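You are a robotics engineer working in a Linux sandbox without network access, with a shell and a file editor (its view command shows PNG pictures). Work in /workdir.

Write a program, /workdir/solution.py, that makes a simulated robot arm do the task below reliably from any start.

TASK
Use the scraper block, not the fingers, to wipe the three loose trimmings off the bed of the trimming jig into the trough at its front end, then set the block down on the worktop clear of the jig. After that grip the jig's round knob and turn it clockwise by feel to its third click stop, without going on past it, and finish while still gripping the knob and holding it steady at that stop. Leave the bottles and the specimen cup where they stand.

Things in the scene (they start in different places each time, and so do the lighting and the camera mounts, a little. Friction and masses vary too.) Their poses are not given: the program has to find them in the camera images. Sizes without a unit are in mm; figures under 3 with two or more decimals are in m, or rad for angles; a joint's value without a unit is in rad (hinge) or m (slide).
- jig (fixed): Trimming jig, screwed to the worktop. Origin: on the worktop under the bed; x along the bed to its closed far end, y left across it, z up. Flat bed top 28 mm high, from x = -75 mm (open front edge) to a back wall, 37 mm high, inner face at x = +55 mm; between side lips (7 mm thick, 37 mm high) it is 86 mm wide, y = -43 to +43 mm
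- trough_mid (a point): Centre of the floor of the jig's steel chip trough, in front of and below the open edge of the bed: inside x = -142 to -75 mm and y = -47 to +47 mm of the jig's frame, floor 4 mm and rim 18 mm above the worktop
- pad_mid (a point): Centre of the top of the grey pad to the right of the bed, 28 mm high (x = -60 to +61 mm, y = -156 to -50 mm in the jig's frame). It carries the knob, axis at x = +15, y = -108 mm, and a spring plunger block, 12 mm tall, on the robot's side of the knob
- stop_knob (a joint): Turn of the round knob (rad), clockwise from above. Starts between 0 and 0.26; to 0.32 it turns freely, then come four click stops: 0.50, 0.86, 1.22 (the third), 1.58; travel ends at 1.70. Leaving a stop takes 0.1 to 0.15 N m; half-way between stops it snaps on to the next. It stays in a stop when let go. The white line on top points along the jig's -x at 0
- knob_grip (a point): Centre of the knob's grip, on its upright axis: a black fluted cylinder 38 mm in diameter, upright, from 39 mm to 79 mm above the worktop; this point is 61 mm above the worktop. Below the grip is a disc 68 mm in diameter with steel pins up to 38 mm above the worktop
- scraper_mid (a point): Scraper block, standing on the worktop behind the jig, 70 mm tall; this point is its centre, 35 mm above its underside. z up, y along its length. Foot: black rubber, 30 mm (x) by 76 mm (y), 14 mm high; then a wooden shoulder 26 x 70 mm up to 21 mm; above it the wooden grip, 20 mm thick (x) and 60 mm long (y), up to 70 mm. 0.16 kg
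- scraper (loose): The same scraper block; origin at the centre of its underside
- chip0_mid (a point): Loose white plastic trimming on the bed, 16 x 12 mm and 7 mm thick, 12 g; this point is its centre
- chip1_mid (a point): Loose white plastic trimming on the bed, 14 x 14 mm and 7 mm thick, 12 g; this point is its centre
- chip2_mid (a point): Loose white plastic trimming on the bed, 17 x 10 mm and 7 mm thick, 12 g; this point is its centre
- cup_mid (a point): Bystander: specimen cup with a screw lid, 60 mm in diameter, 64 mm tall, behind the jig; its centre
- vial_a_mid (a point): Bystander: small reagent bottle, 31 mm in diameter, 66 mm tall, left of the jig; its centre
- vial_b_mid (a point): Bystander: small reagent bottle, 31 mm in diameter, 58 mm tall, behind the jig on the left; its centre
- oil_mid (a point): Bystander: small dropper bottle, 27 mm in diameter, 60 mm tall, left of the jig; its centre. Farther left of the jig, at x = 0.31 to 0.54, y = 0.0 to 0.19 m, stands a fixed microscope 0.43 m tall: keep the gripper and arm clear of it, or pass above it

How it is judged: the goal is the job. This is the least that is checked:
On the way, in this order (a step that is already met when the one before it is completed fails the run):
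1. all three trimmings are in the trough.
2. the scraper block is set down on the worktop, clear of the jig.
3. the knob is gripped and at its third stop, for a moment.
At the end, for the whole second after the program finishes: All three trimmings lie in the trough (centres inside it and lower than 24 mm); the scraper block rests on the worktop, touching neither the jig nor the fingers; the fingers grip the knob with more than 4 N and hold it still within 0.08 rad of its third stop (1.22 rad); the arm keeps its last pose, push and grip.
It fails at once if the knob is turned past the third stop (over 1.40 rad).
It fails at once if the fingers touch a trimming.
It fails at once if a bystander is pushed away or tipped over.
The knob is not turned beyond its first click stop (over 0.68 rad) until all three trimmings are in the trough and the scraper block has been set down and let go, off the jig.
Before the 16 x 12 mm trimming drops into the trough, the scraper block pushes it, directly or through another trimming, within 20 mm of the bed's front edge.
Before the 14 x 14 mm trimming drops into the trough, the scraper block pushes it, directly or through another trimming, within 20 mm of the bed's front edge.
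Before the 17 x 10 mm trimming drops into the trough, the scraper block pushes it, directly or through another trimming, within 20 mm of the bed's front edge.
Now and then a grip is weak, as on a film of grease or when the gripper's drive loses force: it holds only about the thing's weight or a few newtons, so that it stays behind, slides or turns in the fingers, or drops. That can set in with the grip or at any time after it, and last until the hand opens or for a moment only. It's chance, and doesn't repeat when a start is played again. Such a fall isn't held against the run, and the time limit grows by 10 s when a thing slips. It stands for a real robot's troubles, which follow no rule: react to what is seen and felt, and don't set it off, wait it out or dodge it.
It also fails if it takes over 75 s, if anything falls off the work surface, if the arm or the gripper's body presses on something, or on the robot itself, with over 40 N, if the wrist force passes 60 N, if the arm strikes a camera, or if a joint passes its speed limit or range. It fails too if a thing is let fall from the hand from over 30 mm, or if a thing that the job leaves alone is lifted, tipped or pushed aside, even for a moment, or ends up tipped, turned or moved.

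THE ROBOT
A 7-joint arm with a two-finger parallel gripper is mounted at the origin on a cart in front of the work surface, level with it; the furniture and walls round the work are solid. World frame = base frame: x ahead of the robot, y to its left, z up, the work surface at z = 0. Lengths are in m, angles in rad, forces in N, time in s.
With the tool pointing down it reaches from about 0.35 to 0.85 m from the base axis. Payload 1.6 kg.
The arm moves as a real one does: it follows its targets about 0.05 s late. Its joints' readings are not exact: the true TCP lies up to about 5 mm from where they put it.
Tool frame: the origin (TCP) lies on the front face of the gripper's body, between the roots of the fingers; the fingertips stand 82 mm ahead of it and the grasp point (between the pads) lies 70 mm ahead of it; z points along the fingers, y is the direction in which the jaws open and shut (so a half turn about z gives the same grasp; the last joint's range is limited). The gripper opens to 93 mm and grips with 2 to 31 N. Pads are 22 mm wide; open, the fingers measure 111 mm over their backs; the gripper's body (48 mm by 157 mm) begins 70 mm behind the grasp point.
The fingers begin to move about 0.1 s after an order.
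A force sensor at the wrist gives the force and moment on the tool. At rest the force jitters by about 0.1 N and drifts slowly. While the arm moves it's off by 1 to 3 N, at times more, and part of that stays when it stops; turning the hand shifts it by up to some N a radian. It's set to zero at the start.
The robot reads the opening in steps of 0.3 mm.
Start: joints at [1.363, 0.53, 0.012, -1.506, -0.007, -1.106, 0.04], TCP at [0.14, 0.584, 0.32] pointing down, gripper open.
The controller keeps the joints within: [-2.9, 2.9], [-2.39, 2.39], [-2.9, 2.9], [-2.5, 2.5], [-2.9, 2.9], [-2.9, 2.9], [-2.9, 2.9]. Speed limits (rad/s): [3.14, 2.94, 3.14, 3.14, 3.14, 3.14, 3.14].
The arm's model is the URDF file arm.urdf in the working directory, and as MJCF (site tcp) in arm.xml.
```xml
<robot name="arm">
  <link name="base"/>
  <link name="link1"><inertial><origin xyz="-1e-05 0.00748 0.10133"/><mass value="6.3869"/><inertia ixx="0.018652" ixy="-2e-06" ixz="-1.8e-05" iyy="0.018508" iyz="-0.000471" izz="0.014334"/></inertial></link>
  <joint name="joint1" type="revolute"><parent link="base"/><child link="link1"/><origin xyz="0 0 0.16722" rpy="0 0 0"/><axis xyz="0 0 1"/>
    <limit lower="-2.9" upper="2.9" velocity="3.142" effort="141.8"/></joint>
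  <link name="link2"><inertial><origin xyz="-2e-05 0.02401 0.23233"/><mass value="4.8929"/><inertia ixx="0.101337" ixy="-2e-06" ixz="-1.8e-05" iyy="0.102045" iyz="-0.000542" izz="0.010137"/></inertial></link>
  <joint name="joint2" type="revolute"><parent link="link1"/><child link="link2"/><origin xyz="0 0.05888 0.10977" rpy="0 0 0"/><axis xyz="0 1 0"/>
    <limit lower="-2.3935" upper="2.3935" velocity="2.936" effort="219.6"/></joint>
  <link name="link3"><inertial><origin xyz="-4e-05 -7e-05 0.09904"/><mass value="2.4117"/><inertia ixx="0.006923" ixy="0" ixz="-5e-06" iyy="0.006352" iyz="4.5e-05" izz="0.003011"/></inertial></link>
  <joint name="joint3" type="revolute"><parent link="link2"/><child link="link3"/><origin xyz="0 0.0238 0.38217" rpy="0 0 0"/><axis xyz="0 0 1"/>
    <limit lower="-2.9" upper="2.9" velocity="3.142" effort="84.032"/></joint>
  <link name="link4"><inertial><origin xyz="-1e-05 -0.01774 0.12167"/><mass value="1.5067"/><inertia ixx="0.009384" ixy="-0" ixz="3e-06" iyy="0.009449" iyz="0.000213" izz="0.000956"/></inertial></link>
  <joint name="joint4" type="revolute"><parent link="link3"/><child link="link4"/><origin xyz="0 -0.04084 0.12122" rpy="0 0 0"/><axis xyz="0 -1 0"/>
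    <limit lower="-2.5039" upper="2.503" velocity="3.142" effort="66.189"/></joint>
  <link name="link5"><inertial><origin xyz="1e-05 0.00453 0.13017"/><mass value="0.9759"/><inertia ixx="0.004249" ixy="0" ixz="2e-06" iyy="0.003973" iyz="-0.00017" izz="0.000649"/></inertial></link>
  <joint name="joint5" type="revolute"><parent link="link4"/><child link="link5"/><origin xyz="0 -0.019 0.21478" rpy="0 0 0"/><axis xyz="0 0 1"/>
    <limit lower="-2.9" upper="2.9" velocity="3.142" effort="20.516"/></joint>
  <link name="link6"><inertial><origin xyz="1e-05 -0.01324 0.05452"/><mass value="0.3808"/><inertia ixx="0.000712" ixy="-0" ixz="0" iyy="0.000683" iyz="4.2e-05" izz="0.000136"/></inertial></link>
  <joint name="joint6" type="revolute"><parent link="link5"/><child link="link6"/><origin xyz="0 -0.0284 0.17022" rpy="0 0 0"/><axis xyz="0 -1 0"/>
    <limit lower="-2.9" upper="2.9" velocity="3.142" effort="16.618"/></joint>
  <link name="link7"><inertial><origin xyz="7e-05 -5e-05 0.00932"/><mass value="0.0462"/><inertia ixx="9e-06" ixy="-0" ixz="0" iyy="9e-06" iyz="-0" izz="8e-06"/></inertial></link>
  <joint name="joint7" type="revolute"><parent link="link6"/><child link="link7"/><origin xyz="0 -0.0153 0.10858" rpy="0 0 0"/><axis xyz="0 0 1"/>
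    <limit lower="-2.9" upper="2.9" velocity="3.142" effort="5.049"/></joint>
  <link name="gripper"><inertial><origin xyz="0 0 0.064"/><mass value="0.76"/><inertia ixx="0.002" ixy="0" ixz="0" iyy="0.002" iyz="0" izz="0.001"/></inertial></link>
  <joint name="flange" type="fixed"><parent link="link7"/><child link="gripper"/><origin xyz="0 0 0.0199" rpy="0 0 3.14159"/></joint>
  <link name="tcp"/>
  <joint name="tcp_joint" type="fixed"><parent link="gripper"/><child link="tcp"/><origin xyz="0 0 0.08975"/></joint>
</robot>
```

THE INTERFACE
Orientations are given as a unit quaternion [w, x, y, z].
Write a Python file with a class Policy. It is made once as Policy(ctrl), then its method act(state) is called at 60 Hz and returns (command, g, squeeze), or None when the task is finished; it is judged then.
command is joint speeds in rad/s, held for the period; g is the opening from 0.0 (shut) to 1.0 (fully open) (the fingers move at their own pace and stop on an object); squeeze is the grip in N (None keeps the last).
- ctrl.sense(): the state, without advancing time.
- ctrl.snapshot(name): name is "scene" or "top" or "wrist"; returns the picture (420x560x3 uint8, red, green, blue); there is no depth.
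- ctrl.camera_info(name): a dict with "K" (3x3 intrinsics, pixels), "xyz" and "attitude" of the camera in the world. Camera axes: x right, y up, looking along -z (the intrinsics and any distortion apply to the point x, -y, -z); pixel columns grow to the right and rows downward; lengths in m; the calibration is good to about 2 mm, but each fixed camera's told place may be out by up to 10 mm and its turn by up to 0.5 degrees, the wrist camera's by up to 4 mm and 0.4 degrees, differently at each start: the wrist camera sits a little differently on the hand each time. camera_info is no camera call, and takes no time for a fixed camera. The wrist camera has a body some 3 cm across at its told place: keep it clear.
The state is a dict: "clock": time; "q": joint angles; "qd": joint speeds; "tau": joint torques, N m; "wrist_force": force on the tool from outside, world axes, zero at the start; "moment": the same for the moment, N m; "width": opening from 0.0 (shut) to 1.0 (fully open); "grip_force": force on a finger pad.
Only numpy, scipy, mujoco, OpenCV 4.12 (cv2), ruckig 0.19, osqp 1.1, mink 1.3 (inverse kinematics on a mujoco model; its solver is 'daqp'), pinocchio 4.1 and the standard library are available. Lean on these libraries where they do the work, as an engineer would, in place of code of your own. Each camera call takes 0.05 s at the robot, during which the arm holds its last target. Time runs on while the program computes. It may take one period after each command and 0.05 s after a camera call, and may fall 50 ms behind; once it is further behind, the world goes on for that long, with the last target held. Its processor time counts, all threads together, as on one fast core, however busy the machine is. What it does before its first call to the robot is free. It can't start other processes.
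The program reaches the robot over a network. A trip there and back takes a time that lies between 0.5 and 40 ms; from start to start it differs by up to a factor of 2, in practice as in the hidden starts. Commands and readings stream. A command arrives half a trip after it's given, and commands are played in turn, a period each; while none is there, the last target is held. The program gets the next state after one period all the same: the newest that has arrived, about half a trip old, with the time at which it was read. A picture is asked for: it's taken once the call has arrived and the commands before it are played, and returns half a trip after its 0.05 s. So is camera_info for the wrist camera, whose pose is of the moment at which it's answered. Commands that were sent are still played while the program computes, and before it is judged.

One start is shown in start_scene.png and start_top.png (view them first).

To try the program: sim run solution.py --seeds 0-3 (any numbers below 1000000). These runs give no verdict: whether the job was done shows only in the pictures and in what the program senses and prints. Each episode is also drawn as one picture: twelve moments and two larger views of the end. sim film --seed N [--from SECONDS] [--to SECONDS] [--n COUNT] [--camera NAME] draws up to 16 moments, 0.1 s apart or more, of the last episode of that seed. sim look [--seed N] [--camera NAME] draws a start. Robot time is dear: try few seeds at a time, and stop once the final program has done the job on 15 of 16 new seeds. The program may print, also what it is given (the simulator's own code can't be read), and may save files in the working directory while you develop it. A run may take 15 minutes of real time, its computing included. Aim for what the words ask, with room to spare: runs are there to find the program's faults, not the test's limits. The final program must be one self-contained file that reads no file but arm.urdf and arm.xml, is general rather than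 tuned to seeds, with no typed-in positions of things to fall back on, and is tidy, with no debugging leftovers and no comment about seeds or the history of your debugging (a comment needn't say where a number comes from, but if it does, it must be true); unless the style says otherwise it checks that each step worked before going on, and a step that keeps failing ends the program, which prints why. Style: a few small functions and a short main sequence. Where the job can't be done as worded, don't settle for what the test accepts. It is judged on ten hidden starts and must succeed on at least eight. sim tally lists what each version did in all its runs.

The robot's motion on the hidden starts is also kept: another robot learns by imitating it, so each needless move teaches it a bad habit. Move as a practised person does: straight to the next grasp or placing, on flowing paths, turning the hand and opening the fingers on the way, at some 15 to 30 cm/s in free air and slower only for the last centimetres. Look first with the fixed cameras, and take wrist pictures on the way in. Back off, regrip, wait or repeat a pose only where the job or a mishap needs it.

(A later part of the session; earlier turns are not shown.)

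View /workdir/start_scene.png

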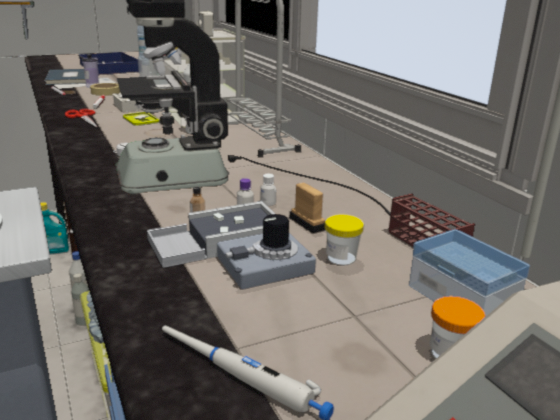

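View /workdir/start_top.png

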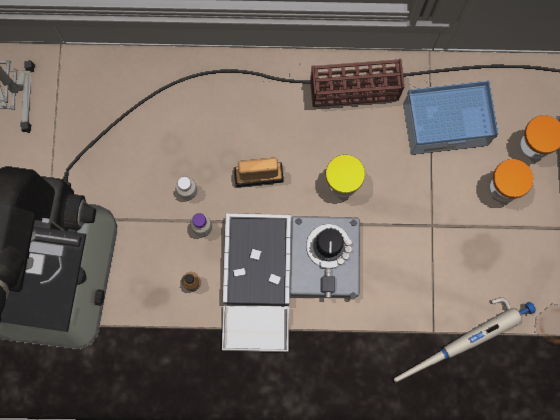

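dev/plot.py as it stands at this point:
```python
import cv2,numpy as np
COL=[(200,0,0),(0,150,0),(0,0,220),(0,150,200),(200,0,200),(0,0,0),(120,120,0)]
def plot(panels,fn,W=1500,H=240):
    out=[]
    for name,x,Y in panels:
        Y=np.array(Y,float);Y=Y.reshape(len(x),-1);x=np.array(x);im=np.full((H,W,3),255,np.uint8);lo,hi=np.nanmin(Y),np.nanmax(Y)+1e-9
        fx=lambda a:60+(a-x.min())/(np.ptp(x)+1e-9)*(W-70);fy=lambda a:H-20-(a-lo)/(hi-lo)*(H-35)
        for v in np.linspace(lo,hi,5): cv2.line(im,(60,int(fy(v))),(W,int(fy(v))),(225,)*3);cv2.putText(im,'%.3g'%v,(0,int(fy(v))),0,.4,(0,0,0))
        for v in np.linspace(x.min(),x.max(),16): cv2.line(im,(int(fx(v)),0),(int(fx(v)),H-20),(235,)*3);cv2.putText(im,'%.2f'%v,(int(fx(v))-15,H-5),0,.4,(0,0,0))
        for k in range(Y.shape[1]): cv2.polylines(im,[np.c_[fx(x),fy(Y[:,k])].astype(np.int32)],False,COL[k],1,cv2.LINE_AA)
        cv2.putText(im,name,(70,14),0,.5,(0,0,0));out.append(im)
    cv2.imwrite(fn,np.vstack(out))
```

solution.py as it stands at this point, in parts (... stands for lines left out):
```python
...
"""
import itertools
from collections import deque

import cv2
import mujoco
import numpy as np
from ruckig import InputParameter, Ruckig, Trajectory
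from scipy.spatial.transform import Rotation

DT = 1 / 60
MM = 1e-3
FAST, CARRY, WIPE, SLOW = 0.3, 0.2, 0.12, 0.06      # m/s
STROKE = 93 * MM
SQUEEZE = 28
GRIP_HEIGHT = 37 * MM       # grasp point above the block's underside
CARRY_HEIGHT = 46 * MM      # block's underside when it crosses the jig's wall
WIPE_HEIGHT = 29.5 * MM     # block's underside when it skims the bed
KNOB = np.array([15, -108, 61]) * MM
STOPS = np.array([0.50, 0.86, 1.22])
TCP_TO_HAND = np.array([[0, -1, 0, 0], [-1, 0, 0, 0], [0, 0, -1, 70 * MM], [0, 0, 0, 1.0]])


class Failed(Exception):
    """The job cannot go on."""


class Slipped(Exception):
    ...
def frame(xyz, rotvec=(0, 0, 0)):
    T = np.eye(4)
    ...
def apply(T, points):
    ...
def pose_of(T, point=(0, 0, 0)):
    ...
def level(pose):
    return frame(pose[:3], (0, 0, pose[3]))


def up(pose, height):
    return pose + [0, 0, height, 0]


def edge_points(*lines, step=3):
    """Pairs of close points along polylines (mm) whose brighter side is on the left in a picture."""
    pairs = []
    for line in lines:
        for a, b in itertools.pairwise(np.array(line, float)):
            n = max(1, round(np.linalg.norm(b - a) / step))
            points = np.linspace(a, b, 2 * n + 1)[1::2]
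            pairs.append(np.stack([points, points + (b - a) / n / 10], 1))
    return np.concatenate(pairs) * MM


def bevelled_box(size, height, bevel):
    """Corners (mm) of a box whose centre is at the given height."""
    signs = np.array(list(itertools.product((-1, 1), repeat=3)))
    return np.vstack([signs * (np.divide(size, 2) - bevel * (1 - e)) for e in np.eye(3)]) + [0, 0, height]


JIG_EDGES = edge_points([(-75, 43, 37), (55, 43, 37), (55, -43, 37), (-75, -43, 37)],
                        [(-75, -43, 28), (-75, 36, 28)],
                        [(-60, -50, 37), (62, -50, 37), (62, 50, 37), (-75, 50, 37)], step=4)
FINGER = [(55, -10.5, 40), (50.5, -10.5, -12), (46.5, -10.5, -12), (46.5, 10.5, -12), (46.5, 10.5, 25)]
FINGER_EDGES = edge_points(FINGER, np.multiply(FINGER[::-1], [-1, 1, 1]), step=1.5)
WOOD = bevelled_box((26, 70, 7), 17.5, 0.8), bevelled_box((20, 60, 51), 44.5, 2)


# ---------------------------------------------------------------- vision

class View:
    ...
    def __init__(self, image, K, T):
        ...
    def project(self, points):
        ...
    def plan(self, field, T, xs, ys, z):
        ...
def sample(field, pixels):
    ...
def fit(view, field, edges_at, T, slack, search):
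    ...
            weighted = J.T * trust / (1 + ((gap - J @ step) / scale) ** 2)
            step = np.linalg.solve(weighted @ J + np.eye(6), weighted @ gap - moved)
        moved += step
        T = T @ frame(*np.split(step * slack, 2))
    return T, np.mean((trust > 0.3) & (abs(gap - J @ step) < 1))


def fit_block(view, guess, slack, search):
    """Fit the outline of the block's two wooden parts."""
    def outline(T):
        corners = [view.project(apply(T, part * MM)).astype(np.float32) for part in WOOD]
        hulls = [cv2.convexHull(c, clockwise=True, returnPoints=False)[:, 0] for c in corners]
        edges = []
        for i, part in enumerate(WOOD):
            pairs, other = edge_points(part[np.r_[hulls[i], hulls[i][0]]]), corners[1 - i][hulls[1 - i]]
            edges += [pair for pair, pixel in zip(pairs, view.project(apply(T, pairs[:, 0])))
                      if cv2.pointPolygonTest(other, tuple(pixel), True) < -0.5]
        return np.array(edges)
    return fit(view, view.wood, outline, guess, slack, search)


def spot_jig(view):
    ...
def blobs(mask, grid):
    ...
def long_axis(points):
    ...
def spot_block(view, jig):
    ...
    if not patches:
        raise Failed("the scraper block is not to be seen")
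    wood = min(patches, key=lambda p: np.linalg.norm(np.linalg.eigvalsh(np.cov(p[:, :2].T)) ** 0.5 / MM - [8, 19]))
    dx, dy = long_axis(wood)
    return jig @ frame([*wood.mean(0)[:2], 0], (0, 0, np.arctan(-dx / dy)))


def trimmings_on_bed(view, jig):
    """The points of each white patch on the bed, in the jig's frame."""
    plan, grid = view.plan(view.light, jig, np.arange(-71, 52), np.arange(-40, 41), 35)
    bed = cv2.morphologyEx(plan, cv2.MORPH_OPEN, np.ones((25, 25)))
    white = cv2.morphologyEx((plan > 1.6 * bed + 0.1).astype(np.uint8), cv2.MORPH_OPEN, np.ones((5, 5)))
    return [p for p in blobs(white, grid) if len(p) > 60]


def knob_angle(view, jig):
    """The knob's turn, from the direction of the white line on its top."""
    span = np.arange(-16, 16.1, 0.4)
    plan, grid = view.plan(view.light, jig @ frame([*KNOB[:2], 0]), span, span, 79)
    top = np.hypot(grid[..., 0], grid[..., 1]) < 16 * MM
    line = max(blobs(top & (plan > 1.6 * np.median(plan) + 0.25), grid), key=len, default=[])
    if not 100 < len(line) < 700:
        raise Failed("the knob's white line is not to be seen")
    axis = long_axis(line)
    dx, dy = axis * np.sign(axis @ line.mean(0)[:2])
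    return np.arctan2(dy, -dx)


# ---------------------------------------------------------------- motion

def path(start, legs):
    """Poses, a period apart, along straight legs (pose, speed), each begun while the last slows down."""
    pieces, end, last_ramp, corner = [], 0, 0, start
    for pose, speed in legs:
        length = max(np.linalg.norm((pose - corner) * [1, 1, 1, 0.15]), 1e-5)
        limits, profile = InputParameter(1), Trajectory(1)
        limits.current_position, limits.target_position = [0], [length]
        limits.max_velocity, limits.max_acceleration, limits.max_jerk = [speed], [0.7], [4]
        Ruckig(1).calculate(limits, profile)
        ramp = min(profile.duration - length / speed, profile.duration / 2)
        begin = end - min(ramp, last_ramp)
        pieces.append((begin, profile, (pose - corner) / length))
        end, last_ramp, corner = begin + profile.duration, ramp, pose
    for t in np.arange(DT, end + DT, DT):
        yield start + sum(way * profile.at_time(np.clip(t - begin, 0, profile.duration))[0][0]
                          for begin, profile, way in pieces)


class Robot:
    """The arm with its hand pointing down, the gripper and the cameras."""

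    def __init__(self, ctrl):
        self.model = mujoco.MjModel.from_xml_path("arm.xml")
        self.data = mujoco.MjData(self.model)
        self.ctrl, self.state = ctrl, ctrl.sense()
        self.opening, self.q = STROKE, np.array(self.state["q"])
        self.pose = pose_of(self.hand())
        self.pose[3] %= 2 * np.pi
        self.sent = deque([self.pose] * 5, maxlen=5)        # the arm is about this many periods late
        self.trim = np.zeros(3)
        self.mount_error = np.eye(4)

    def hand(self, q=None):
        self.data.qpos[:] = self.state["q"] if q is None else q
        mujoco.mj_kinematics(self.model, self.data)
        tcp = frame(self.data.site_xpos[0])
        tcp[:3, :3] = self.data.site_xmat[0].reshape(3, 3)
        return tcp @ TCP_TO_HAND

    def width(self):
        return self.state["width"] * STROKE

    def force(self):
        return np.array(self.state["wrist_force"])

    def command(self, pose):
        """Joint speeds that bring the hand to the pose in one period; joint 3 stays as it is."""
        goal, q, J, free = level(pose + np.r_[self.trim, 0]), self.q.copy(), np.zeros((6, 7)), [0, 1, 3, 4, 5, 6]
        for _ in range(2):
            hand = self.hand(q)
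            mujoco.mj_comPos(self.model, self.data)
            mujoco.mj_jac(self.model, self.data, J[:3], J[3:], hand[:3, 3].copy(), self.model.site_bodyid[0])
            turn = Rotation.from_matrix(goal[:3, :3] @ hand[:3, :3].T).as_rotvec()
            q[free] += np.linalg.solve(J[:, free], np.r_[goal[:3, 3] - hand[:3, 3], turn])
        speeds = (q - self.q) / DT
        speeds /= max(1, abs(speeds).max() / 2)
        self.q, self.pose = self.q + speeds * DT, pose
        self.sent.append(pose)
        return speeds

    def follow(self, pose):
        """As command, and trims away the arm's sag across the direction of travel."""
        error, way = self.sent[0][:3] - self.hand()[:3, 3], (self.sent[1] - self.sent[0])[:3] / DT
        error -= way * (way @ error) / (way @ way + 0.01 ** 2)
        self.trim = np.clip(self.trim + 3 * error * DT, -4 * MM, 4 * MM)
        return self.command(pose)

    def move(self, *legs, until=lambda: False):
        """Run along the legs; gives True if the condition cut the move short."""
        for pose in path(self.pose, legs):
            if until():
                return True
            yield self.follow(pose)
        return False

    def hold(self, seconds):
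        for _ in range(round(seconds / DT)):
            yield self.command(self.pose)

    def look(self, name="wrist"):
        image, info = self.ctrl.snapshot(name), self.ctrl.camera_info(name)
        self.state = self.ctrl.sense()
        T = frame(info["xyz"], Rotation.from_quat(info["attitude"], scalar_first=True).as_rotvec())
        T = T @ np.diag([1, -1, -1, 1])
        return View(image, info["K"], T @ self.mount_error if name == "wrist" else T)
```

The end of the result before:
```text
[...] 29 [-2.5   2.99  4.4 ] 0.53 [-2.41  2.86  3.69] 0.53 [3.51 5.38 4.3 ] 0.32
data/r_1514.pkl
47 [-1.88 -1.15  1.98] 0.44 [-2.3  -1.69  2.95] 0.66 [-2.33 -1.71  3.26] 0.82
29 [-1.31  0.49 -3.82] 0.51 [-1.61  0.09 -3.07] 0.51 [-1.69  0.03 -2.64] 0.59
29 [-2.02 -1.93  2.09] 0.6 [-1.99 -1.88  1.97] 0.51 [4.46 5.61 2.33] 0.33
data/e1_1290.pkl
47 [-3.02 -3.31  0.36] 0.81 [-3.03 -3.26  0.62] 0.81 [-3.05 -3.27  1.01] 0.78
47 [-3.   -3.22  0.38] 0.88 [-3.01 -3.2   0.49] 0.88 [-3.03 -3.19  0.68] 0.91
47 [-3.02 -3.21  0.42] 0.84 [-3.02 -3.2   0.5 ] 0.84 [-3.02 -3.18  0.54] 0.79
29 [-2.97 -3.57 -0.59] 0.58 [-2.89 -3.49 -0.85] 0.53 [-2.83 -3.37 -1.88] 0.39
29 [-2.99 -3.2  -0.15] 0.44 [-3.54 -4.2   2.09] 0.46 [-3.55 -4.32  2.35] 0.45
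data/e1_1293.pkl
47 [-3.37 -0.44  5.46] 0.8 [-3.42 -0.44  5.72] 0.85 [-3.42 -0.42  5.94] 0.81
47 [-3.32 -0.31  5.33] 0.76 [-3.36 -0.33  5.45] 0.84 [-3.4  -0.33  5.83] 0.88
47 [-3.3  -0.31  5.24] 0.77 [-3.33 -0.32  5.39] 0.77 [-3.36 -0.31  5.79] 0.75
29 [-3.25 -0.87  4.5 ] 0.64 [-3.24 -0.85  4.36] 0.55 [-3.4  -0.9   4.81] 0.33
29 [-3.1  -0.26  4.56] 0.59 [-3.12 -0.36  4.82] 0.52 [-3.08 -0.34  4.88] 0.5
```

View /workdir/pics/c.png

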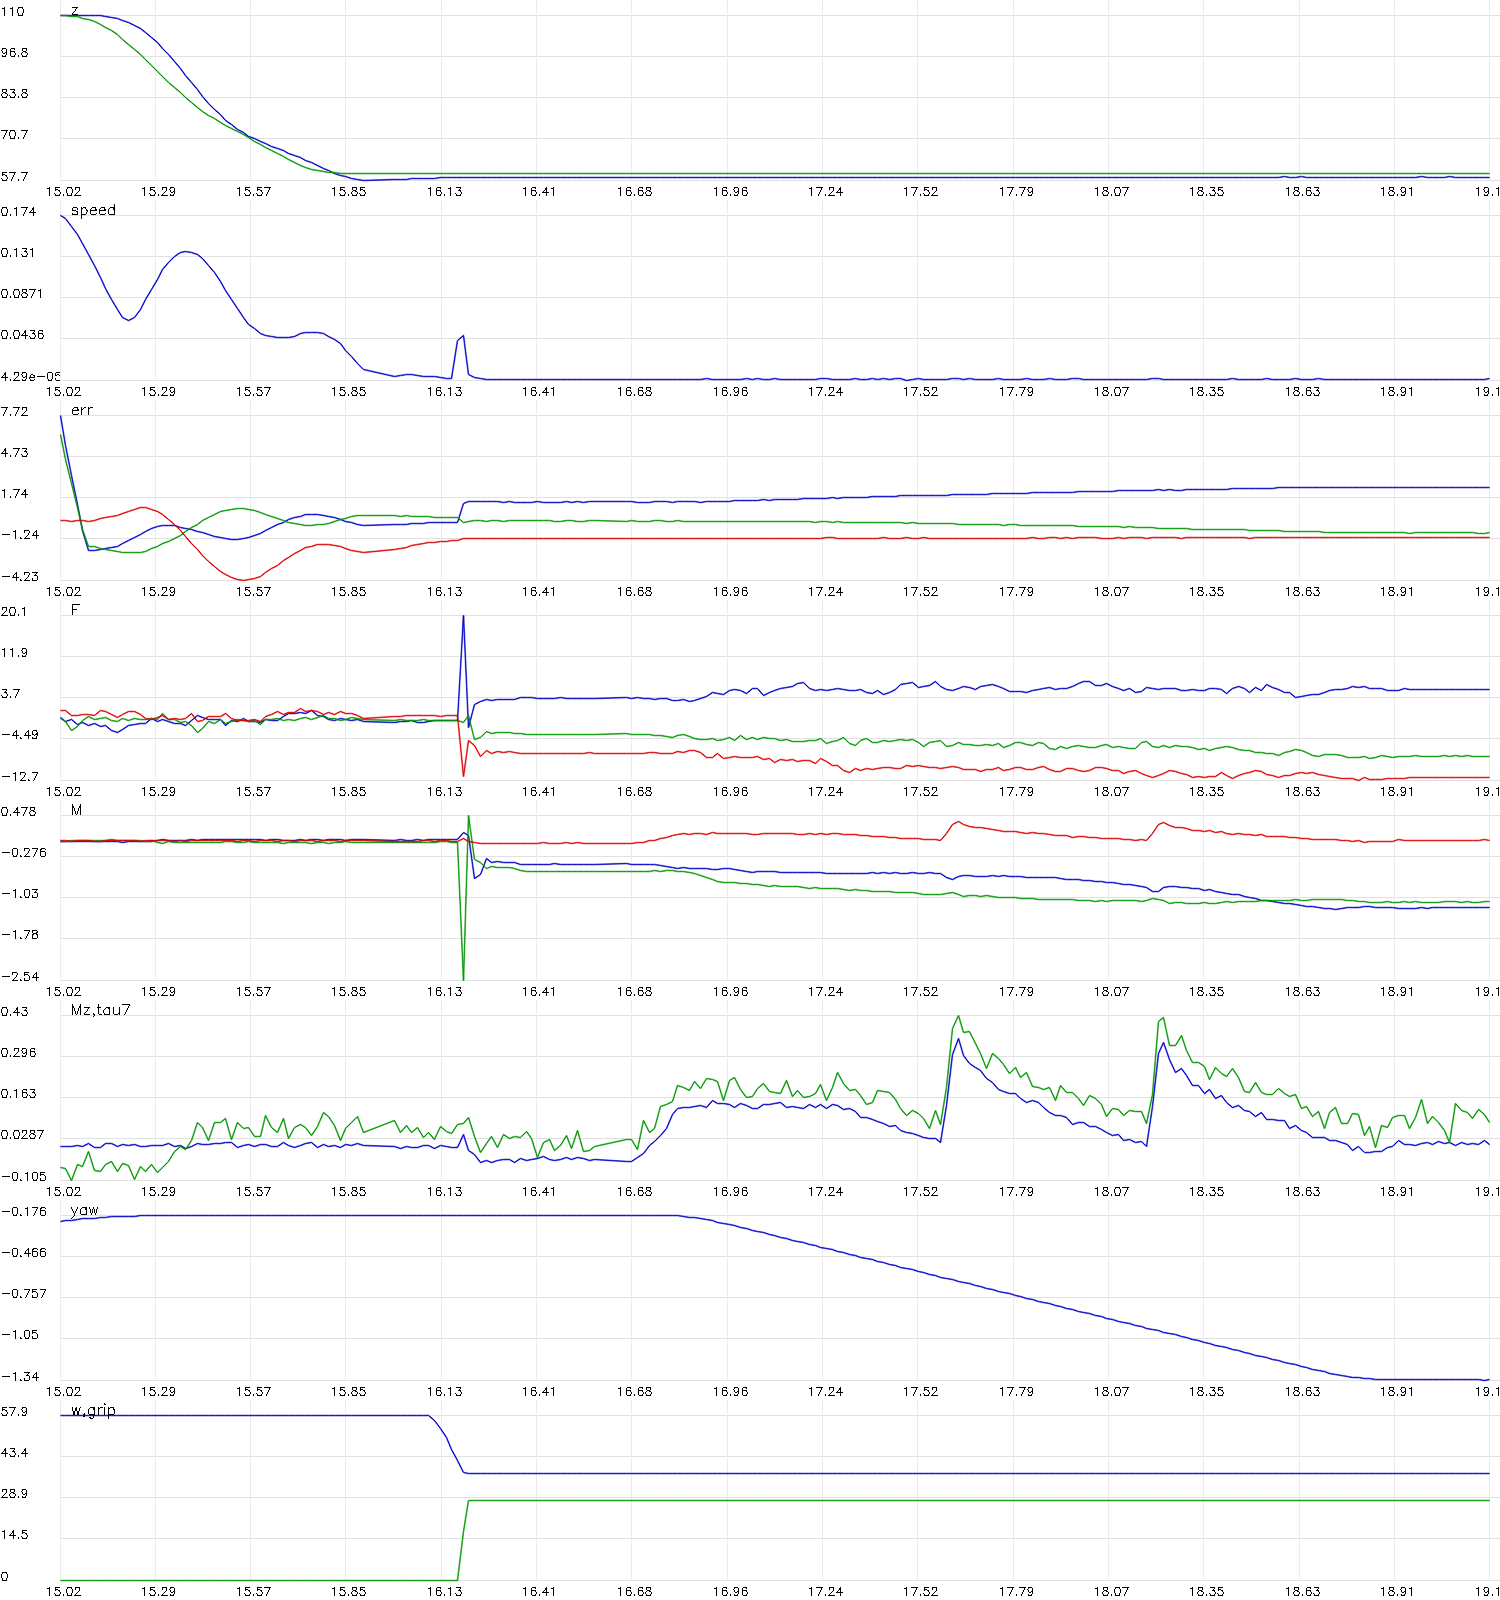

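```bash
cd /workdir; python3 - <<'E'
s=open('dev/lib1.py').read()
s=s[:s.index('# ---------------------------------------------------------------- motion')]
s=s.replace("from ruckig import InputParameter, Ruckig, Trajectory\n","from scipy.signal import convolve, windows\n")
a=s.index('FAST, CARRY');b=s.index('TCP_TO_HAND')
s=s[:a]+'''FAST, CARRY, WIPE, SLOW, TOUCH = 0.3, 0.2, 0.12, 0.07, 0.015        # m/s
TURN_RADIUS = 0.15              # a turn of the hand counts as travel at this radius
STROKE = 93 * MM
BLOCK_SQUEEZE, KNOB_SQUEEZE = 20, 30
GRIP_HEIGHT = 36.5 * MM         # grasp point above the block's underside
LOOK_HEIGHT = 160 * MM
BED_HEIGHT, WIPE_HEIGHT, CARRY_HEIGHT = 28 * MM, 30 * MM, 45 * MM   # of the block's underside
WIPE_START, WIPE_END = 33 * MM, -65 * MM                            # block's centre along the bed
KNOB = np.array([15, -108, 61]) * MM
STOPS = np.array([0.50, 0.86, 1.22])
MICROSCOPE_Y, MICROSCOPE_TOP = (0.19, 0.0), 0.43
TRIES = 5
'''+s[b:]
s=s.replace("FINGER = [(55, -10.5, 40)","FINGER = [(54.5, -10.5, 40)")
a=s.index('def trimmings_on_bed');b=s.index('def knob_angle')
s=s[:a]+'''def trimmings_on_bed(view, jig):
    """The points of each white patch on the bed, in the jig's frame."""
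    plan, grid = view.plan(view.light, jig, np.arange(-70, 50), np.arange(-39, 40), 35)
    bed = cv2.morphologyEx(plan, cv2.MORPH_OPEN, np.ones((25, 25)))
    white = (plan > 1.6 * bed + 0.1) & (plan > 1.25 * np.percentile(plan, 80))
    white = cv2.morphologyEx(white.astype(np.uint8), cv2.MORPH_OPEN, np.ones((5, 5)))
    return [patch for patch in blobs(white, grid) if len(patch) > 60]


'''+s[b:]
s+='''# ---------------------------------------------------------------- motion

def path(start, legs):
    """Poses and accelerations, a period apart, along straight legs (pose, speed) with rounded corners."""
    corners = np.array([start] + [pose for pose, _ in legs])
    lengths = np.linalg.norm(np.diff(corners, axis=0) * [1, 1, 1, TURN_RADIUS], axis=1)
    times = np.r_[0, np.cumsum(lengths / [speed for _, speed in legs] + 1e-6)]
    window = windows.cosine(24)[:, None]
    ticks = np.arange(-len(window), times[-1] / DT + len(window) + 1) * DT
    poses = np.column_stack([np.interp(ticks, times, column) for column in corners.T])
    poses = convolve(poses, window / window.sum(), "valid")
    return zip(poses[1:-1], np.diff(poses[:, :3], 2, axis=0) / DT ** 2)


class Robot:
    """The arm with its hand pointing down, the gripper and the cameras."""

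    def __init__(self, ctrl):
        self.model = mujoco.MjModel.from_xml_path("arm.xml")
        self.data = mujoco.MjData(self.model)
        self.ctrl, self.state = ctrl, ctrl.sense()
        self.opening, self.squeeze = STROKE, BLOCK_SQUEEZE
        self.q, self.pose = np.array(self.state["q"]), pose_of(self.hand())
        self.pose[3] %= 2 * np.pi
        self.sent = deque([self.pose] * 4, maxlen=4)        # the arm is about this many periods late
        self.trim = np.zeros(3)                             # added to every position commanded
        self.mount_error = np.eye(4)

    def hand(self, q=None):
        """The hand's frame at the given joint angles, or at those last read."""
        self.data.qpos[:] = self.state["q"] if q is None else q
        mujoco.mj_kinematics(self.model, self.data)
        tcp = frame(self.data.site_xpos[0])
        tcp[:3, :3] = self.data.site_xmat[0].reshape(3, 3)
        return tcp @ TCP_TO_HAND

    def wrench(self):
        return np.r_[self.state["wrist_force"], self.state["moment"]]

    def grips(self, thickness):
        return (abs(self.state["width"] * STROKE - thickness) < 2.5 * MM
                and self.state["grip_force"] > self.squeeze / 2)

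    def command(self, pose, lead=0):
        """Joint speeds that bring the hand to the pose in one period; joint 3 stays as it is."""
        goal = level(pose + np.r_[self.trim + lead, 0])
        q, J, free = self.q.copy(), np.zeros((6, 7)), [0, 1, 3, 4, 5, 6]
        for _ in range(2):
            hand = self.hand(q)
            mujoco.mj_comPos(self.model, self.data)
            mujoco.mj_jac(self.model, self.data, J[:3], J[3:], hand[:3, 3].copy(), self.model.site_bodyid[0])
            turn = Rotation.from_matrix(goal[:3, :3] @ hand[:3, :3].T).as_rotvec()
            q[free] += np.linalg.solve(J[:, free], np.r_[goal[:3, 3] - hand[:3, 3], turn])
        speeds = (q - self.q) / DT
        speeds /= max(1, abs(speeds).max() / 2)
        self.q, self.pose = self.q + speeds * DT, pose
        self.sent.append(pose)
        return speeds

    def move(self, *legs, until=lambda: False):
        """Run along the legs, trimming away sag across the path; True if the condition cut it short."""
        for pose, acceleration in path(self.pose, legs):
            if until():
                return True
            error, way = self.sent[0][:3] - self.hand()[:3, 3], (self.sent[1] - self.sent[0])[:3] / DT
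            error -= way * (way @ error) / (way @ way + 0.02 ** 2)
            self.trim = np.clip(self.trim + 2.5 * error * DT, -3 * MM, 3 * MM)
            yield self.command(pose, lead=0.0025 * acceleration)
        return False

    def hold(self, seconds, until=lambda: False):
        for _ in range(round(seconds / DT)):
            if until():
                return True
            yield self.command(self.pose)
        return False

    def close(self, thickness, squeeze):
        """Shut the fingers; True once they grip something of that thickness."""
        self.opening, self.squeeze = 0, squeeze
        return (yield from self.hold(0.6, until=lambda: self.grips(thickness)))

    def open(self, opening):
        self.opening = opening
        yield from self.hold(0.6, until=lambda: self.state["width"] * STROKE > opening - 15 * MM)

    def look(self, name="wrist"):
        image, info = self.ctrl.snapshot(name), self.ctrl.camera_info(name)
        self.state = self.ctrl.sense()
        T = frame(info["xyz"], Rotation.from_quat(info["attitude"], scalar_first=True).as_rotvec())
        T = T @ np.diag([1, -1, -1, 1])
        return View(image, info["K"], T @ self.mount_error if name == "wrist" else T)


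# ---------------------------------------------------------------- the job

def survey(robot):
    """Frames of the jig and the block as the top camera sees them."""
    view = robot.look("top")
    jig, share = fit_jig(view, spot_jig(view), 4)
    if share < 0.4:
        raise Failed("the jig is not to be seen")
    if any(patch[:, 0].max() > WIPE_START - 16 * MM for patch in trimmings_on_bed(view, jig)):
        raise Failed("there is no room for the block behind the trimmings")
    return jig, spot_block(view, jig)


def fly_in(robot, jig, block):
    """Pass over the microscope and come down above the block, with the jig in view."""
    goal = pose_of(block, (-15 * MM, 0, LOOK_HEIGHT))
    goal[3] = (goal[3] + pose_of(jig)[3]) / 2
    way = goal - robot.pose
    over = [robot.pose + way * (y - robot.pose[1]) / way[1] for y in np.add(MICROSCOPE_Y, [0.11, -0.11])]
    for pose in over:
        pose[2] = MICROSCOPE_TOP + 0.06
    yield from robot.move(*[(pose, FAST) for pose in (*over, goal)])


def measure(robot, jig, block):
    """Calibrate the wrist camera on the open fingers, then refine the jig's frame and the block's pose."""
    for _ in range(3):
        robot.mount_error = np.eye(4)
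        view, hand = robot.look(), robot.hand()
        seen, fingers = fit(view, view.light / 2 + 1.5 * view.wood, lambda _: FINGER_EDGES, hand,
                            [0.004] * 3 + [0.002] * 3, 16)
        robot.mount_error = np.linalg.inv(view.T) @ hand @ np.linalg.inv(seen) @ view.T
        view.T = view.T @ robot.mount_error
        near_jig, lips = fit_jig(view, frame([0, 0, -jig[2, 3]]) @ jig, 34)
        near_block, wood = fit_block(view, near_jig @ np.linalg.inv(jig) @ block,
                                     [0.02, 0.02, 0.0005, 0.003, 0.003, 0.2], 16)
        if min(fingers, lips, wood) > 0.4:
            return level(pose_of(near_jig)), np.r_[near_block[:2, 3], near_jig[2, 3], pose_of(near_block)[3]]
        yield from robot.move((robot.pose + [0.015, 0.01, 0.015, 0], CARRY))
    raise Failed("the wrist camera cannot make out the fingers, the jig and the block")


def carry(robot, *legs, side_moment=0.3):
    """Move with the block in hand, and stop as soon as the grip fades or the block catches."""
    rest = robot.wrench()

    def amiss():
        load = robot.wrench() - rest
        return not robot.grips(20 * MM) or abs(load[2]) > 12 or np.hypot(*load[3:5]) > side_moment
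    if (yield from robot.move(*legs, until=amiss)):
        raise Slipped("the grip faded or the block caught on something")


def block_in_hand(robot):
    """Where the block's origin sits in the hand's frame, provided that it has not slid or turned."""
    view, hand = robot.look(), robot.hand()
    block, share = fit_block(view, hand @ frame([0, 0, -GRIP_HEIGHT]), [0.001, 0.005, 0.02, 0.1, 0.01, 0.01], 10)
    held = np.linalg.inv(hand) @ block
    if share < 0.4 or abs(held[2, 3] + GRIP_HEIGHT) > 4 * MM or abs(held[2, 1] + 0.03) > 0.08:
        raise Slipped("the block slid or turned in the fingers")
    return held[:3, 3]


def pick_up(robot, jig, block):
    """Grip the block and lift it to carrying height; gives the grasp point in the block's frame."""
    grip = up(block, GRIP_HEIGHT)
    approach = [(up(grip, 60 * MM), FAST), (up(grip, 10 * MM), CARRY)]
    robot.opening = 46 * MM
    yield from robot.move(*[leg for leg in approach if leg[0][2] < robot.pose[2]], (grip, SLOW))
    if not (yield from robot.close(20 * MM, BLOCK_SQUEEZE)):
        raise Slipped("the fingers got no firm hold of the block")
    height = robot.hand()[2, 3] - block[2]
    yield from carry(robot, (np.r_[grip[:2], jig[2, 3] + CARRY_HEIGHT + height, grip[3]], WIPE), side_moment=1)
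    return np.array([0, -block_in_hand(robot)[1], height])


def wipe(robot, jig, grasp):
    """Lower the block behind the trimmings, skim it to the bed's front edge and lift it."""
    def at(x, z):
        return pose_of(jig, grasp + [x, 0, z])
    yield from carry(robot, (at(WIPE_START, CARRY_HEIGHT), 0.15), (at(WIPE_START, WIPE_HEIGHT), SLOW),
                     (at(WIPE_END, WIPE_HEIGHT), WIPE), (at(WIPE_END, CARRY_HEIGHT), SLOW), side_moment=1)


def set_down(robot, pose):
    """Bring the block over the pose that the hand has when it stands, and lower it until it bears."""
    rest = robot.wrench()

    def bears():
        near = robot.hand()[2, 3] < pose[2] + 3 * MM
        return robot.wrench()[2] - rest[2] > (3.5 if near else 9)
    yield from robot.move((up(pose, 3 * MM), SLOW), (up(pose, -3 * MM), TOUCH), until=bears)
'''
open('dev/part.py','w').write(s)
E
cat > dev/t.py <<'E'
import sys;sys.path.insert(0,'dev')
from lib1 import *
import glob,pickle,time
from plot import plot
np.set_printoptions(precision=2,suppress=True,linewidth=200)
def mk(im,i): return View(im,i['K'],frame(i['xyz'],Rotation.from_quat(i['attitude'],scalar_first=True).as_rotvec())@np.diag([1,-1,-1,1]))
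P=[]
for f in glob.glob('data/r_*'):
    log,pics=pickle.load(open(f,'rb'))
    class C:
        def sense(s):return log[0][0]
    r=Robot(C());log=[l for l in log if 7.5<l[0]['clock']<12.7]
    t=np.array([l[0]['clock'] for l in log]);g=lambda k:np.array([l[0][k] for l in log])
    P+=[('M',t,(g('moment')-g('moment')[0]).clip(-.4,.4)),('F',t,(g('wrist_force')-g('wrist_force')[0]).clip(-6,6)),('z',t,[l[1][2] for l in log])]
    j=spot_jig(mk(*pics[0][1:3]));me=None
    for k in(1,3,4):
        p=pics[k];v=mk(p[1],p[2]);H=r.hand(p[3]['q'])
        if me is None:
            H2,s=fit(v,v.light*.5+v.wood*1.5,lambda T:FINGER_EDGES,H,[.004]*3+[.002]*3,14);me=np.linalg.inv(v.T)@H@np.linalg.inv(H2)@v.T
        v.T=v.T@me;j,s=fit(v,v.light,lambda T:JIG_EDGES,j,[.02,.02,.005,.003,.003,.1],30 if k==1 else 4);print(k,pose_of(j)*1e3,s)
        if k>1:
            B,s=fit_block(v,H@frame([0,0,-.037]),[.001,.005,.02,.1,.01,.01],10);print('   ',(np.linalg.inv(H)@B)[:3,3]*1e3,(np.linalg.inv(H)@B)[2,1],(np.linalg.inv(j)@B)[:3,3]*1e3)
plot(P,'pics/c.png')
E
python3 dev/t.py
```

View /workdir/pics/c.png

```text
1 [ 459.04 -245.13   -1.09   -2.44] 0.6307692307692307
3 [ 456.92 -243.99   -3.29   -5.27] 0.4666666666666667
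    [  0.11   3.55 -41.74] -0.031511900824101796 [125.51 -17.53  48.06]
4 [ 459.19 -246.1    -1.93   -0.58] 0.558974358974359
    [  0.21   3.4  -40.55] -0.02278887393364083 [-59.96   1.22  49.33]
1 [ 489.68 -236.04   -1.67 -177.49] 0.8051282051282052
3 [ 488.01 -235.26   -1.99 -177.06] 0.676923076923077
    [  0.27   0.42 -37.18] -0.04320439198325681 [127.14  18.78  47.15]
4 [ 489.01 -236.56   -3.23 -177.05] 0.6205128205128205
    [  0.35   0.38 -36.95] -0.041572532157290246 [-62.25   0.02  49.17]
```

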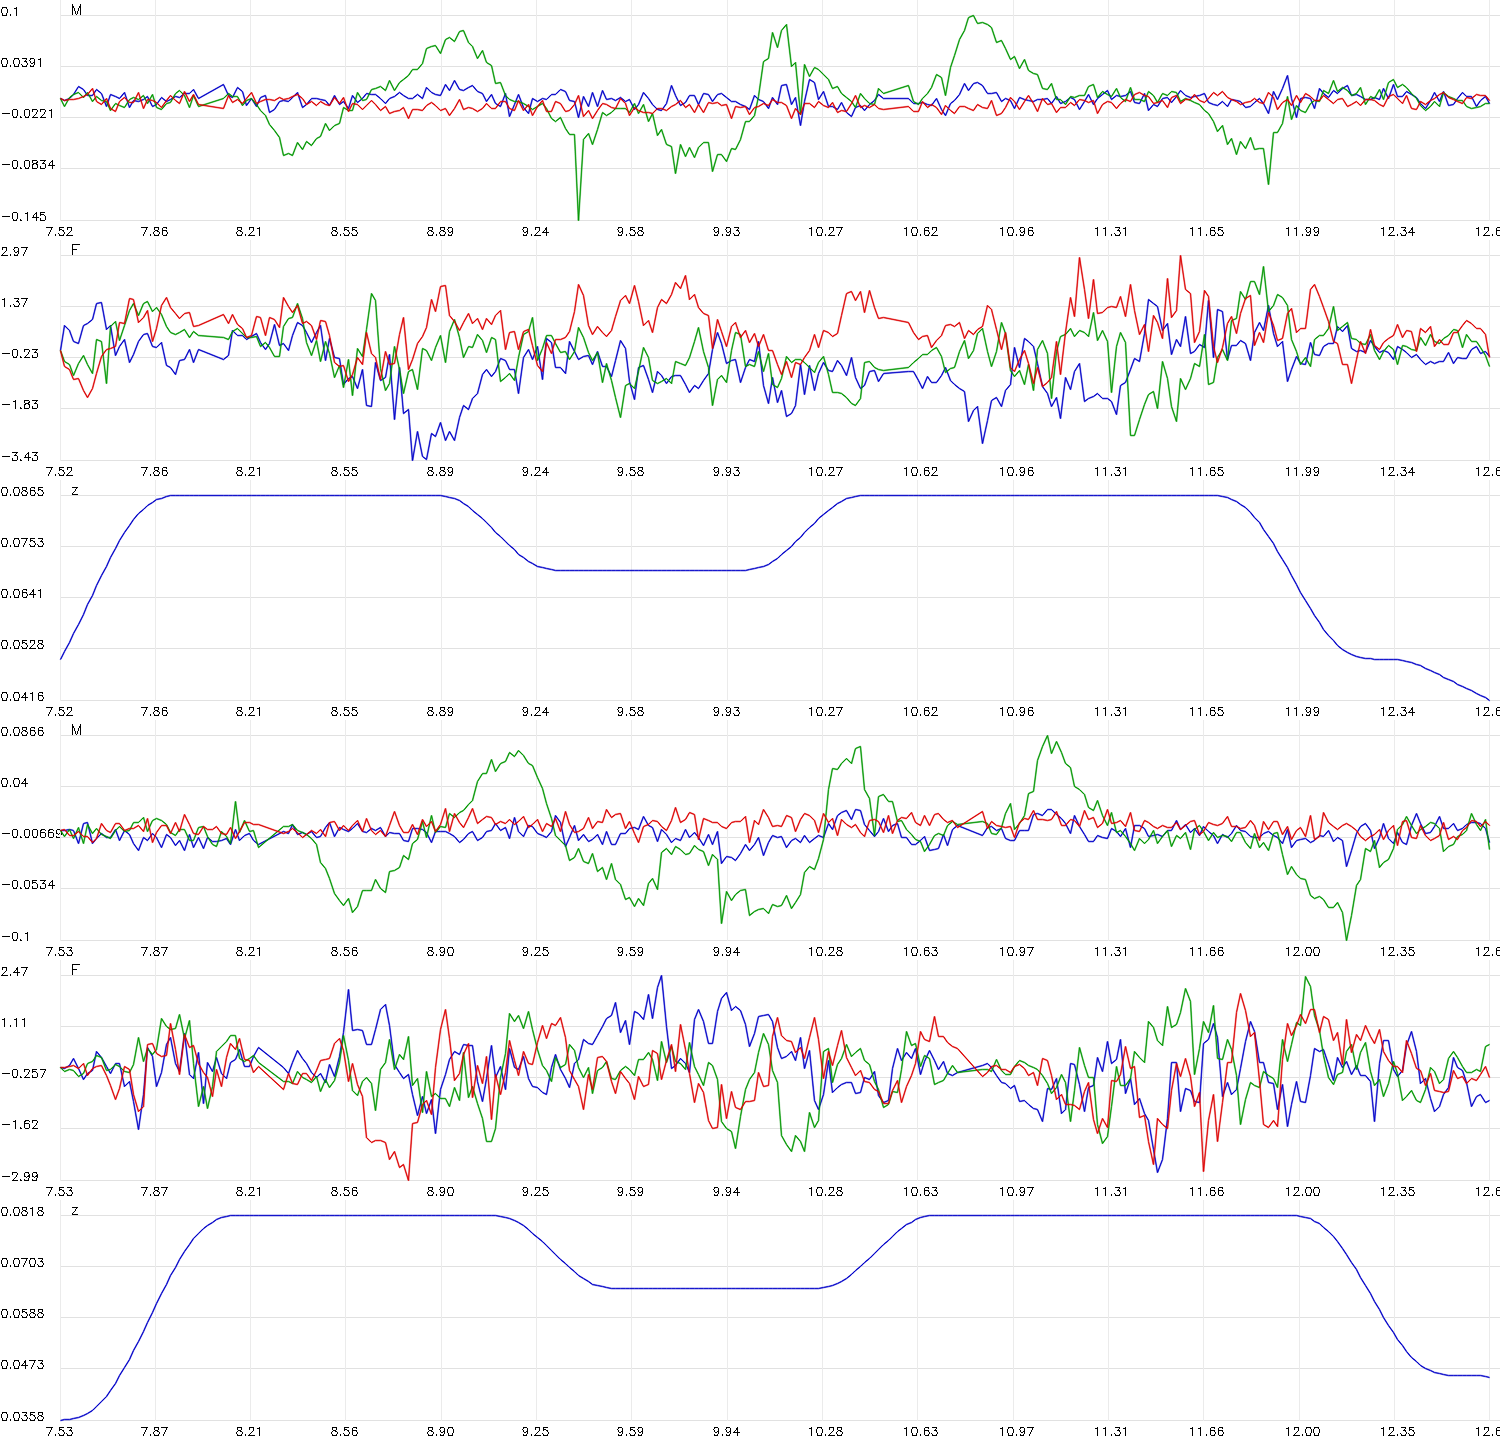

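```bash
cd /workdir; python3 - <<'E'
s=open('dev/part.py').read()
s=s[:s.index('def carry(')]
s=s.replace('''def fit_block(''','''def fit_jig(view, guess, search):
    return fit(view, view.light, lambda _: JIG_EDGES, guess, [0.02, 0.02, 0.005, 0.003, 0.003, 0.1], search)


def fit_block(''',1)
a=s.index('def knob_angle');b=s.index('# ---------------------------------------------------------------- motion')
s=s[:a]+'''def knob_angle(view, jig):
    """The knob's turn, from the direction of the white line on its top."""
    span = np.arange(-15, 15.1, 0.4)
    plan, grid = view.plan(view.light, jig @ frame([*KNOB[:2], 0]), span, span, 79)
    top = np.hypot(grid[..., 0], grid[..., 1]) < 15 * MM
    black, white = np.percentile(plan[top], [50, 98])
    patches = [p for p in blobs(top & (plan > 0.7 * black + 0.3 * white), grid) if 100 < len(p) < 700]
    if not patches:
        raise Failed("the knob's white line is not to be seen")
    line = min(patches, key=lambda p: np.linalg.norm(p.mean(0)[:2]))
    axis = long_axis(line)
    dx, dy = axis * np.sign(axis @ line.mean(0)[:2])
    return np.arctan2(dy, -dx)


'''+s[b:]
s=s.replace("thickness) < 2.5 * MM","thickness) < 3 * MM")
s=s.replace("BLOCK_SQUEEZE, KNOB_SQUEEZE = 20, 30","BLOCK_WIDTH, KNOB_WIDTH = 20 * MM, 38 * MM\nBLOCK_SQUEEZE, KNOB_SQUEEZE = 20, 30\nOPENING = 56 * MM               # clears the block and the knob")
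s+='''def reach(robot, *legs):
    """Move with open fingers, which should touch nothing."""
    robot.opening, rest = OPENING, robot.wrench()
    if (yield from robot.move(*legs, until=lambda: np.linalg.norm((robot.wrench() - rest)[:3]) > 15)):
        raise Failed("the open hand ran into something")


def carry(robot, *legs, side_moment=1.0, ground=-np.inf):
    """Move the block; stop at once if the grip fades, the block catches, or it bears near hand height `ground`."""
    rest = robot.wrench()

    def low():
        return robot.hand()[2, 3] < ground + 3 * MM

    def stop():
        load = robot.wrench() - rest
        return not robot.grips(BLOCK_WIDTH) or np.hypot(*load[3:5]) > side_moment or load[2] > (4 if low() else 10)
    if (yield from robot.move(*legs, until=stop)) and not low():
        raise Slipped("the grip faded or the block caught on something")


def block_in_hand(robot):
    """The block's origin in the hand's frame, provided that the block has not slid or turned."""
    view, hand = robot.look(), robot.hand()
    block, share = fit_block(view, hand @ frame([0, 0, -GRIP_HEIGHT]), [0.001, 0.005, 0.02, 0.1, 0.01, 0.01], 10)
    held = np.linalg.inv(hand) @ block
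    if share < 0.4 or abs(held[2, 3] + GRIP_HEIGHT) > 4 * MM or abs(held[2, 1]) > 0.12:
        raise Slipped("the block slid or turned in the fingers")
    return held[:3, 3]


def pick_up(robot, jig, block):
    """Grip the block and lift it to carrying height; gives the grasp point in the block's frame."""
    grip = up(block, GRIP_HEIGHT)
    approach = [(up(grip, 60 * MM), CARRY), (up(grip, 10 * MM), CARRY)]
    yield from reach(robot, *[leg for leg in approach if leg[0][2] < robot.pose[2]], (grip, SLOW))
    if not (yield from robot.close(BLOCK_WIDTH, BLOCK_SQUEEZE)):
        raise Slipped("the fingers got no firm hold of the block")
    height = robot.hand()[2, 3] - block[2]
    yield from carry(robot, (at_height(grip, jig[2, 3] + CARRY_HEIGHT + height), CARRY))
    return np.array([0, -block_in_hand(robot)[1], height])


def wipe(robot, jig, grasp):
    """Lower the block behind the trimmings, skim it to the bed's front edge and lift it."""
    def at(x, z):
        return pose_of(jig, grasp + [x, 0, z])
    yield from carry(robot, (at(WIPE_START, CARRY_HEIGHT), 0.15), (at(WIPE_START, WIPE_HEIGHT), SLOW),
                     (at(WIPE_END, WIPE_HEIGHT), WIPE), (at(WIPE_END, CARRY_HEIGHT), SLOW))


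def put_back(robot, jig, home, grasp):
    """Carry the block out over the back wall to its old place and lower it until it bears."""
    down = pose_of(level(home), grasp)
    wall = pose_of(jig, grasp + [WIPE_START, 0, CARRY_HEIGHT])
    legs = [(wall, CARRY)] if robot.pose[0] < wall[0] else []
    yield from carry(robot, *legs, (at_height(down, wall[2]), CARRY), (up(down, 4 * MM), 0.09),
                     (up(down, -4 * MM), TOUCH), side_moment=0.3, ground=down[2])
    return home


def rest_slipped_block(robot, jig):
    """Stand what is left in the fingers on the bed or the worktop, clear of the wall; gives the place."""
    x, y, _ = apply(np.linalg.inv(jig), robot.hand()[:3, 3])
    if x < 68 * MM:
        place = pose_of(jig, (np.clip(x, WIPE_END + 5 * MM, WIPE_START), 0, BED_HEIGHT))
    else:
        place = np.r_[apply(jig, (max(x, 95 * MM), y, 0)), robot.pose[3]]
    if robot.state["width"] * STROKE > BLOCK_WIDTH / 2:
        yield from robot.move((at_height(place, robot.pose[2]), SLOW))
        rest = robot.wrench()
        yield from robot.move((up(place, GRIP_HEIGHT - MM), 0.05), until=lambda: robot.wrench()[2] - rest[2] > 7)
    return place


def let_go(robot, place):
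    """Open the fingers and see where the block stands, from higher up if it is not between them."""
    yield from robot.open(OPENING)
    for search in (16, 60):
        block, share = fit_block(robot.look(), level(place), [0.01, 0.01, 0.001, 0.01, 0.01, 0.2], search)
        if share > 0.55:
            return at_height(pose_of(block), place[2])
        yield from reach(robot, (at_height(robot.pose, LOOK_HEIGHT), CARRY))
    raise Failed("the block has fallen over or out of sight")


def clear_bed(robot, jig, home, top_jig):
    """Wipe the bed and put the block back, gripping afresh after a slip and wiping again if need be."""
    block, wiped = home, False
    for _ in range(TRIES):
        try:
            grasp = yield from pick_up(robot, jig, block)
            if not wiped:
                yield from wipe(robot, jig, grasp)
                wiped = True
                block_in_hand(robot)
            place = yield from put_back(robot, jig, home, grasp)
        except Slipped as slip:
            print(f"{robot.state['clock']:.1f} s: {slip}")
            place = yield from rest_slipped_block(robot, jig)
        block = yield from let_go(robot, place)
        if wiped and np.linalg.norm((block - home)[:3]) < 10 * MM:
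            wiped = all(patch[:, 0].mean() > WIPE_START - 15 * MM
                        for patch in trimmings_on_bed(robot.look("top"), top_jig))
            if wiped:
                return
    raise Failed("the block keeps slipping or trimmings stay on the bed")


def turn_by_feel(robot, angle, rest):
    """Turn the gripped knob from the angle to the third click; stop early if a click fails to come.

    The torque falls on the way into a stop and jumps up at its centre: that jump is the click.
    The hand gives way to forces, so that it settles on the knob's axis.
    """
    start, start_yaw = robot.pose, pose_of(robot.hand())[3]
    ahead, lowest = [stop for stop in STOPS if stop > angle + 0.1], np.inf
    legs = [(start - [0, 0, 0, STOPS[-1] + past - angle], rate * TURN_RADIUS)
            for past, rate in ((-0.06, 0.8), (0.08, 0.15))]
    for pose, _ in path(start, legs):
        turned, torque = angle + start_yaw - pose_of(robot.hand())[3], robot.wrench()[5]
        if not ahead or turned > ahead[0] + 0.1 or not robot.grips(KNOB_WIDTH):
            break
        if turned > ahead[0] - 0.1:
            lowest = min(lowest, torque)
            if torque > lowest + 0.1:
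                ahead, lowest = ahead[1:], np.inf
        robot.trim += 0.6 * MM * (robot.wrench() - rest)[:3] * DT
        yield robot.command(pose)
    yield from robot.hold(0.15)


def set_knob(robot, jig):
    """Grip the knob and turn it to the third stop; the white line confirms it, else grip afresh."""
    grip = pose_of(jig, KNOB)
    over = up(grip, 50 * MM)
    yield from reach(robot, (at_height(robot.pose, over[2]), CARRY), (over, CARRY),
                     (up(grip, 10 * MM), 0.15), (grip, SLOW))
    for _ in range(TRIES):
        rest = robot.wrench()
        if (yield from robot.close(KNOB_WIDTH, KNOB_SQUEEZE)):
            yield from turn_by_feel(robot, knob_angle(robot.look(), jig), rest)
        angle = knob_angle(robot.look(), jig)
        if abs(angle - STOPS[-1]) < 0.05 and robot.grips(KNOB_WIDTH):
            print(f"done: the knob is held at {angle:.2f} rad")
            return
        print(f"{robot.state['clock']:.1f} s: the grip on the knob gave way at {angle:.2f} rad")
        yield from robot.open(OPENING)
        yield from reach(robot, (grip - [0, 0, 0, angle - 0.15], CARRY))
    raise Failed("the knob keeps slipping in the fingers")


def job(robot):
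    top_jig, top_block = survey(robot)
    yield from fly_in(robot, top_jig, top_block)
    jig, block = yield from measure(robot, top_jig, top_block)
    yield from clear_bed(robot, jig, block, top_jig)
    yield from set_knob(robot, jig)


class Policy:
    def __init__(self, ctrl):
        self.robot = Robot(ctrl)
        self.steps = job(self.robot)

    def act(self, state):
        self.robot.state = state
        try:
            return next(self.steps), self.robot.opening / STROKE, self.robot.squeeze
        except StopIteration:
            return None
        except Failed as reason:
            print(f"giving up: {reason}")
            return None
'''
s=s.replace('''def edge_points''','''def at_height(pose, z):
    return np.r_[pose[:2], z, pose[3]]


def edge_points''',1)
s=s.replace('''level(pose_of(near_jig)), np.r_[near_block[:2, 3], near_jig[2, 3], pose_of(near_block)[3]]''','level(pose_of(near_jig)), at_height(pose_of(near_block), near_jig[2, 3])')
open('solution.py','w').write(s)
E
cat >> dev/wrap.py <<'E'
_fit=fit;_ka=knob_angle;_bih=block_in_hand;_ms=measure;_lg=let_go;_tob=trimmings_on_bed
_sh=[]
def fit(*a):
    T,s=_fit(*a);_sh.append(round(float(s),2));return T,s
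def knob_angle(*a):
    x=_ka(*a);print('  knob %.3f'%x);return x
def block_in_hand(r):
    x=_bih(r);print('  held',x*1e3,_sh[-1]);return x
def measure(r,*a):
    j,b=yield from _ms(r,*a);print('  meas',_sh,r.mount_error[:3,3]*1e3,pose_of(j),b);return j,b
def let_go(r,p):
    z=r.hand()[2,3];b=yield from _lg(r,p);print('  letgo',(b-p)*1e3,_sh[-1],'hand z %.1f'%((z-p[2])*1e3));return b
def trimmings_on_bed(*a):
    x=_tob(*a);print('  chips',len(x));return x
E
cat > dev/go.sh <<'E'
cd /workdir; cat solution.py dev/wrap.py $2 > dev/p.py; sim run dev/p.py --seeds $1 | grep -v drawn
E
sh dev/go.sh 30-33
```

```text
seed 30: ran (23.68 s, 0.07 s of it while the program computed)
  peaks (forces smoothed over 0.04 s; joint_speed as a share of its limit): {'wrist_N': 19.96, 'joint_speed': 0.26}
  printed:
      chips 3
      meas [0.88, 0.77, 0.85, 0.98] [-2.337 -2.257  1.173] [ 0.458 -0.248 -0.004  0.024] [ 0.585 -0.231 -0.004 -0.281]
    6.7 s: the fingers got no firm hold of the block
      letgo [ 0.568  1.071  0.    -4.591] 0.78 hand z 36.0
    8.6 s: the grip faded or the block caught on something
      letgo [ -0.075  -0.845   0.    -13.243] 0.99 hand z 37.5
      held [  0.399   0.444 -38.296] 0.64
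      held [  0.577   0.628 -37.362] 0.6
      letgo [ 0.399  0.398  0.    -6.8  ] 0.84 hand z 37.7
      chips 0
      knob 0.029
      knob 1.209
    done: the knob is held at 1.21 rad
    /workdir/data/r_1673.pkl
seed 31: ran (17.73 s, 0.08 s of it while the program computed)
  peaks (forces smoothed over 0.04 s; joint_speed as a share of its limit): {'wrist_N': 11.38, 'joint_speed': 0.26}
  printed:
      chips 3
      meas [0.69, 0.76, 0.84, 0.97] [-4.805  1.862  2.52 ] [ 0.497 -0.27   0.    -0.028] [ 0.622 -0.293  0.    -0.274]
      held [  0.299   0.722 -39.135] 0.7
      held [  0.388   0.95  -38.533] 0.6
      letgo [  0.507   0.201   0.    -10.056] 0.78 hand z 36.6
      chips 0
      knob 0.194
      knob 1.227
    done: the knob is held at 1.23 rad
    /workdir/data/r_1674.pkl
seed 32: ran (15.82 s, 0.07 s of it while the program computed)
  peaks (forces smoothed over 0.04 s; joint_speed as a share of its limit): {'wrist_N': 25.14, 'joint_speed': 0.22}
  printed:
      chips 3
      meas [0.92, 0.86, 0.92, 0.98] [-1.525 -0.562  4.847] [ 0.452 -0.237 -0.004 -0.091] [ 0.579 -0.23  -0.004  0.002]
    6.5 s: the grip faded or the block caught on something
      letgo [  0.1     1.556   0.    -10.638] 0.8 hand z 36.5
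    8.4 s: the grip faded or the block caught on something
      letgo [ -0.3    -0.067   0.    -11.727] 0.68 hand z 37.6
    10.1 s: the grip faded or the block caught on something
      letgo [-0.463  0.085  0.    -4.714] 0.65 hand z 37.6
    11.8 s: the grip faded or the block caught on something
      letgo [ -0.132   0.076   0.    -11.594] 0.67 hand z 37.6
    13.6 s: the grip faded or the block caught on something
      letgo [ -0.414  -0.3     0.    -12.468] 0.74 hand z 37.6
    giving up: the block keeps slipping or trimmings stay on the bed
    /workdir/data/r_1676.pkl
seed 33: ran (17.53 s, 0.07 s of it while the program computed)
  peaks (forces smoothed over 0.04 s; joint_speed as a share of its limit): {'wrist_N': 13.19, 'joint_speed': 0.26}
  printed:
      chips 3
      meas [0.89, 0.84, 0.89, 0.95] [-2.159  3.261  2.991] [ 0.471 -0.238 -0.002 -0.118] [ 0.593 -0.258 -0.002 -0.113]
      held [  0.299   0.611 -37.118] 0.61
      held [  0.295   0.867 -37.329] 0.59
      letgo [  0.621   0.783   0.    -11.237] 0.81 hand z 36.5
      chips 0
      knob 0.179
      knob 1.219
    done: the knob is held at 1.22 rad
    /workdir/data/r_1678.pkl
4 run
```

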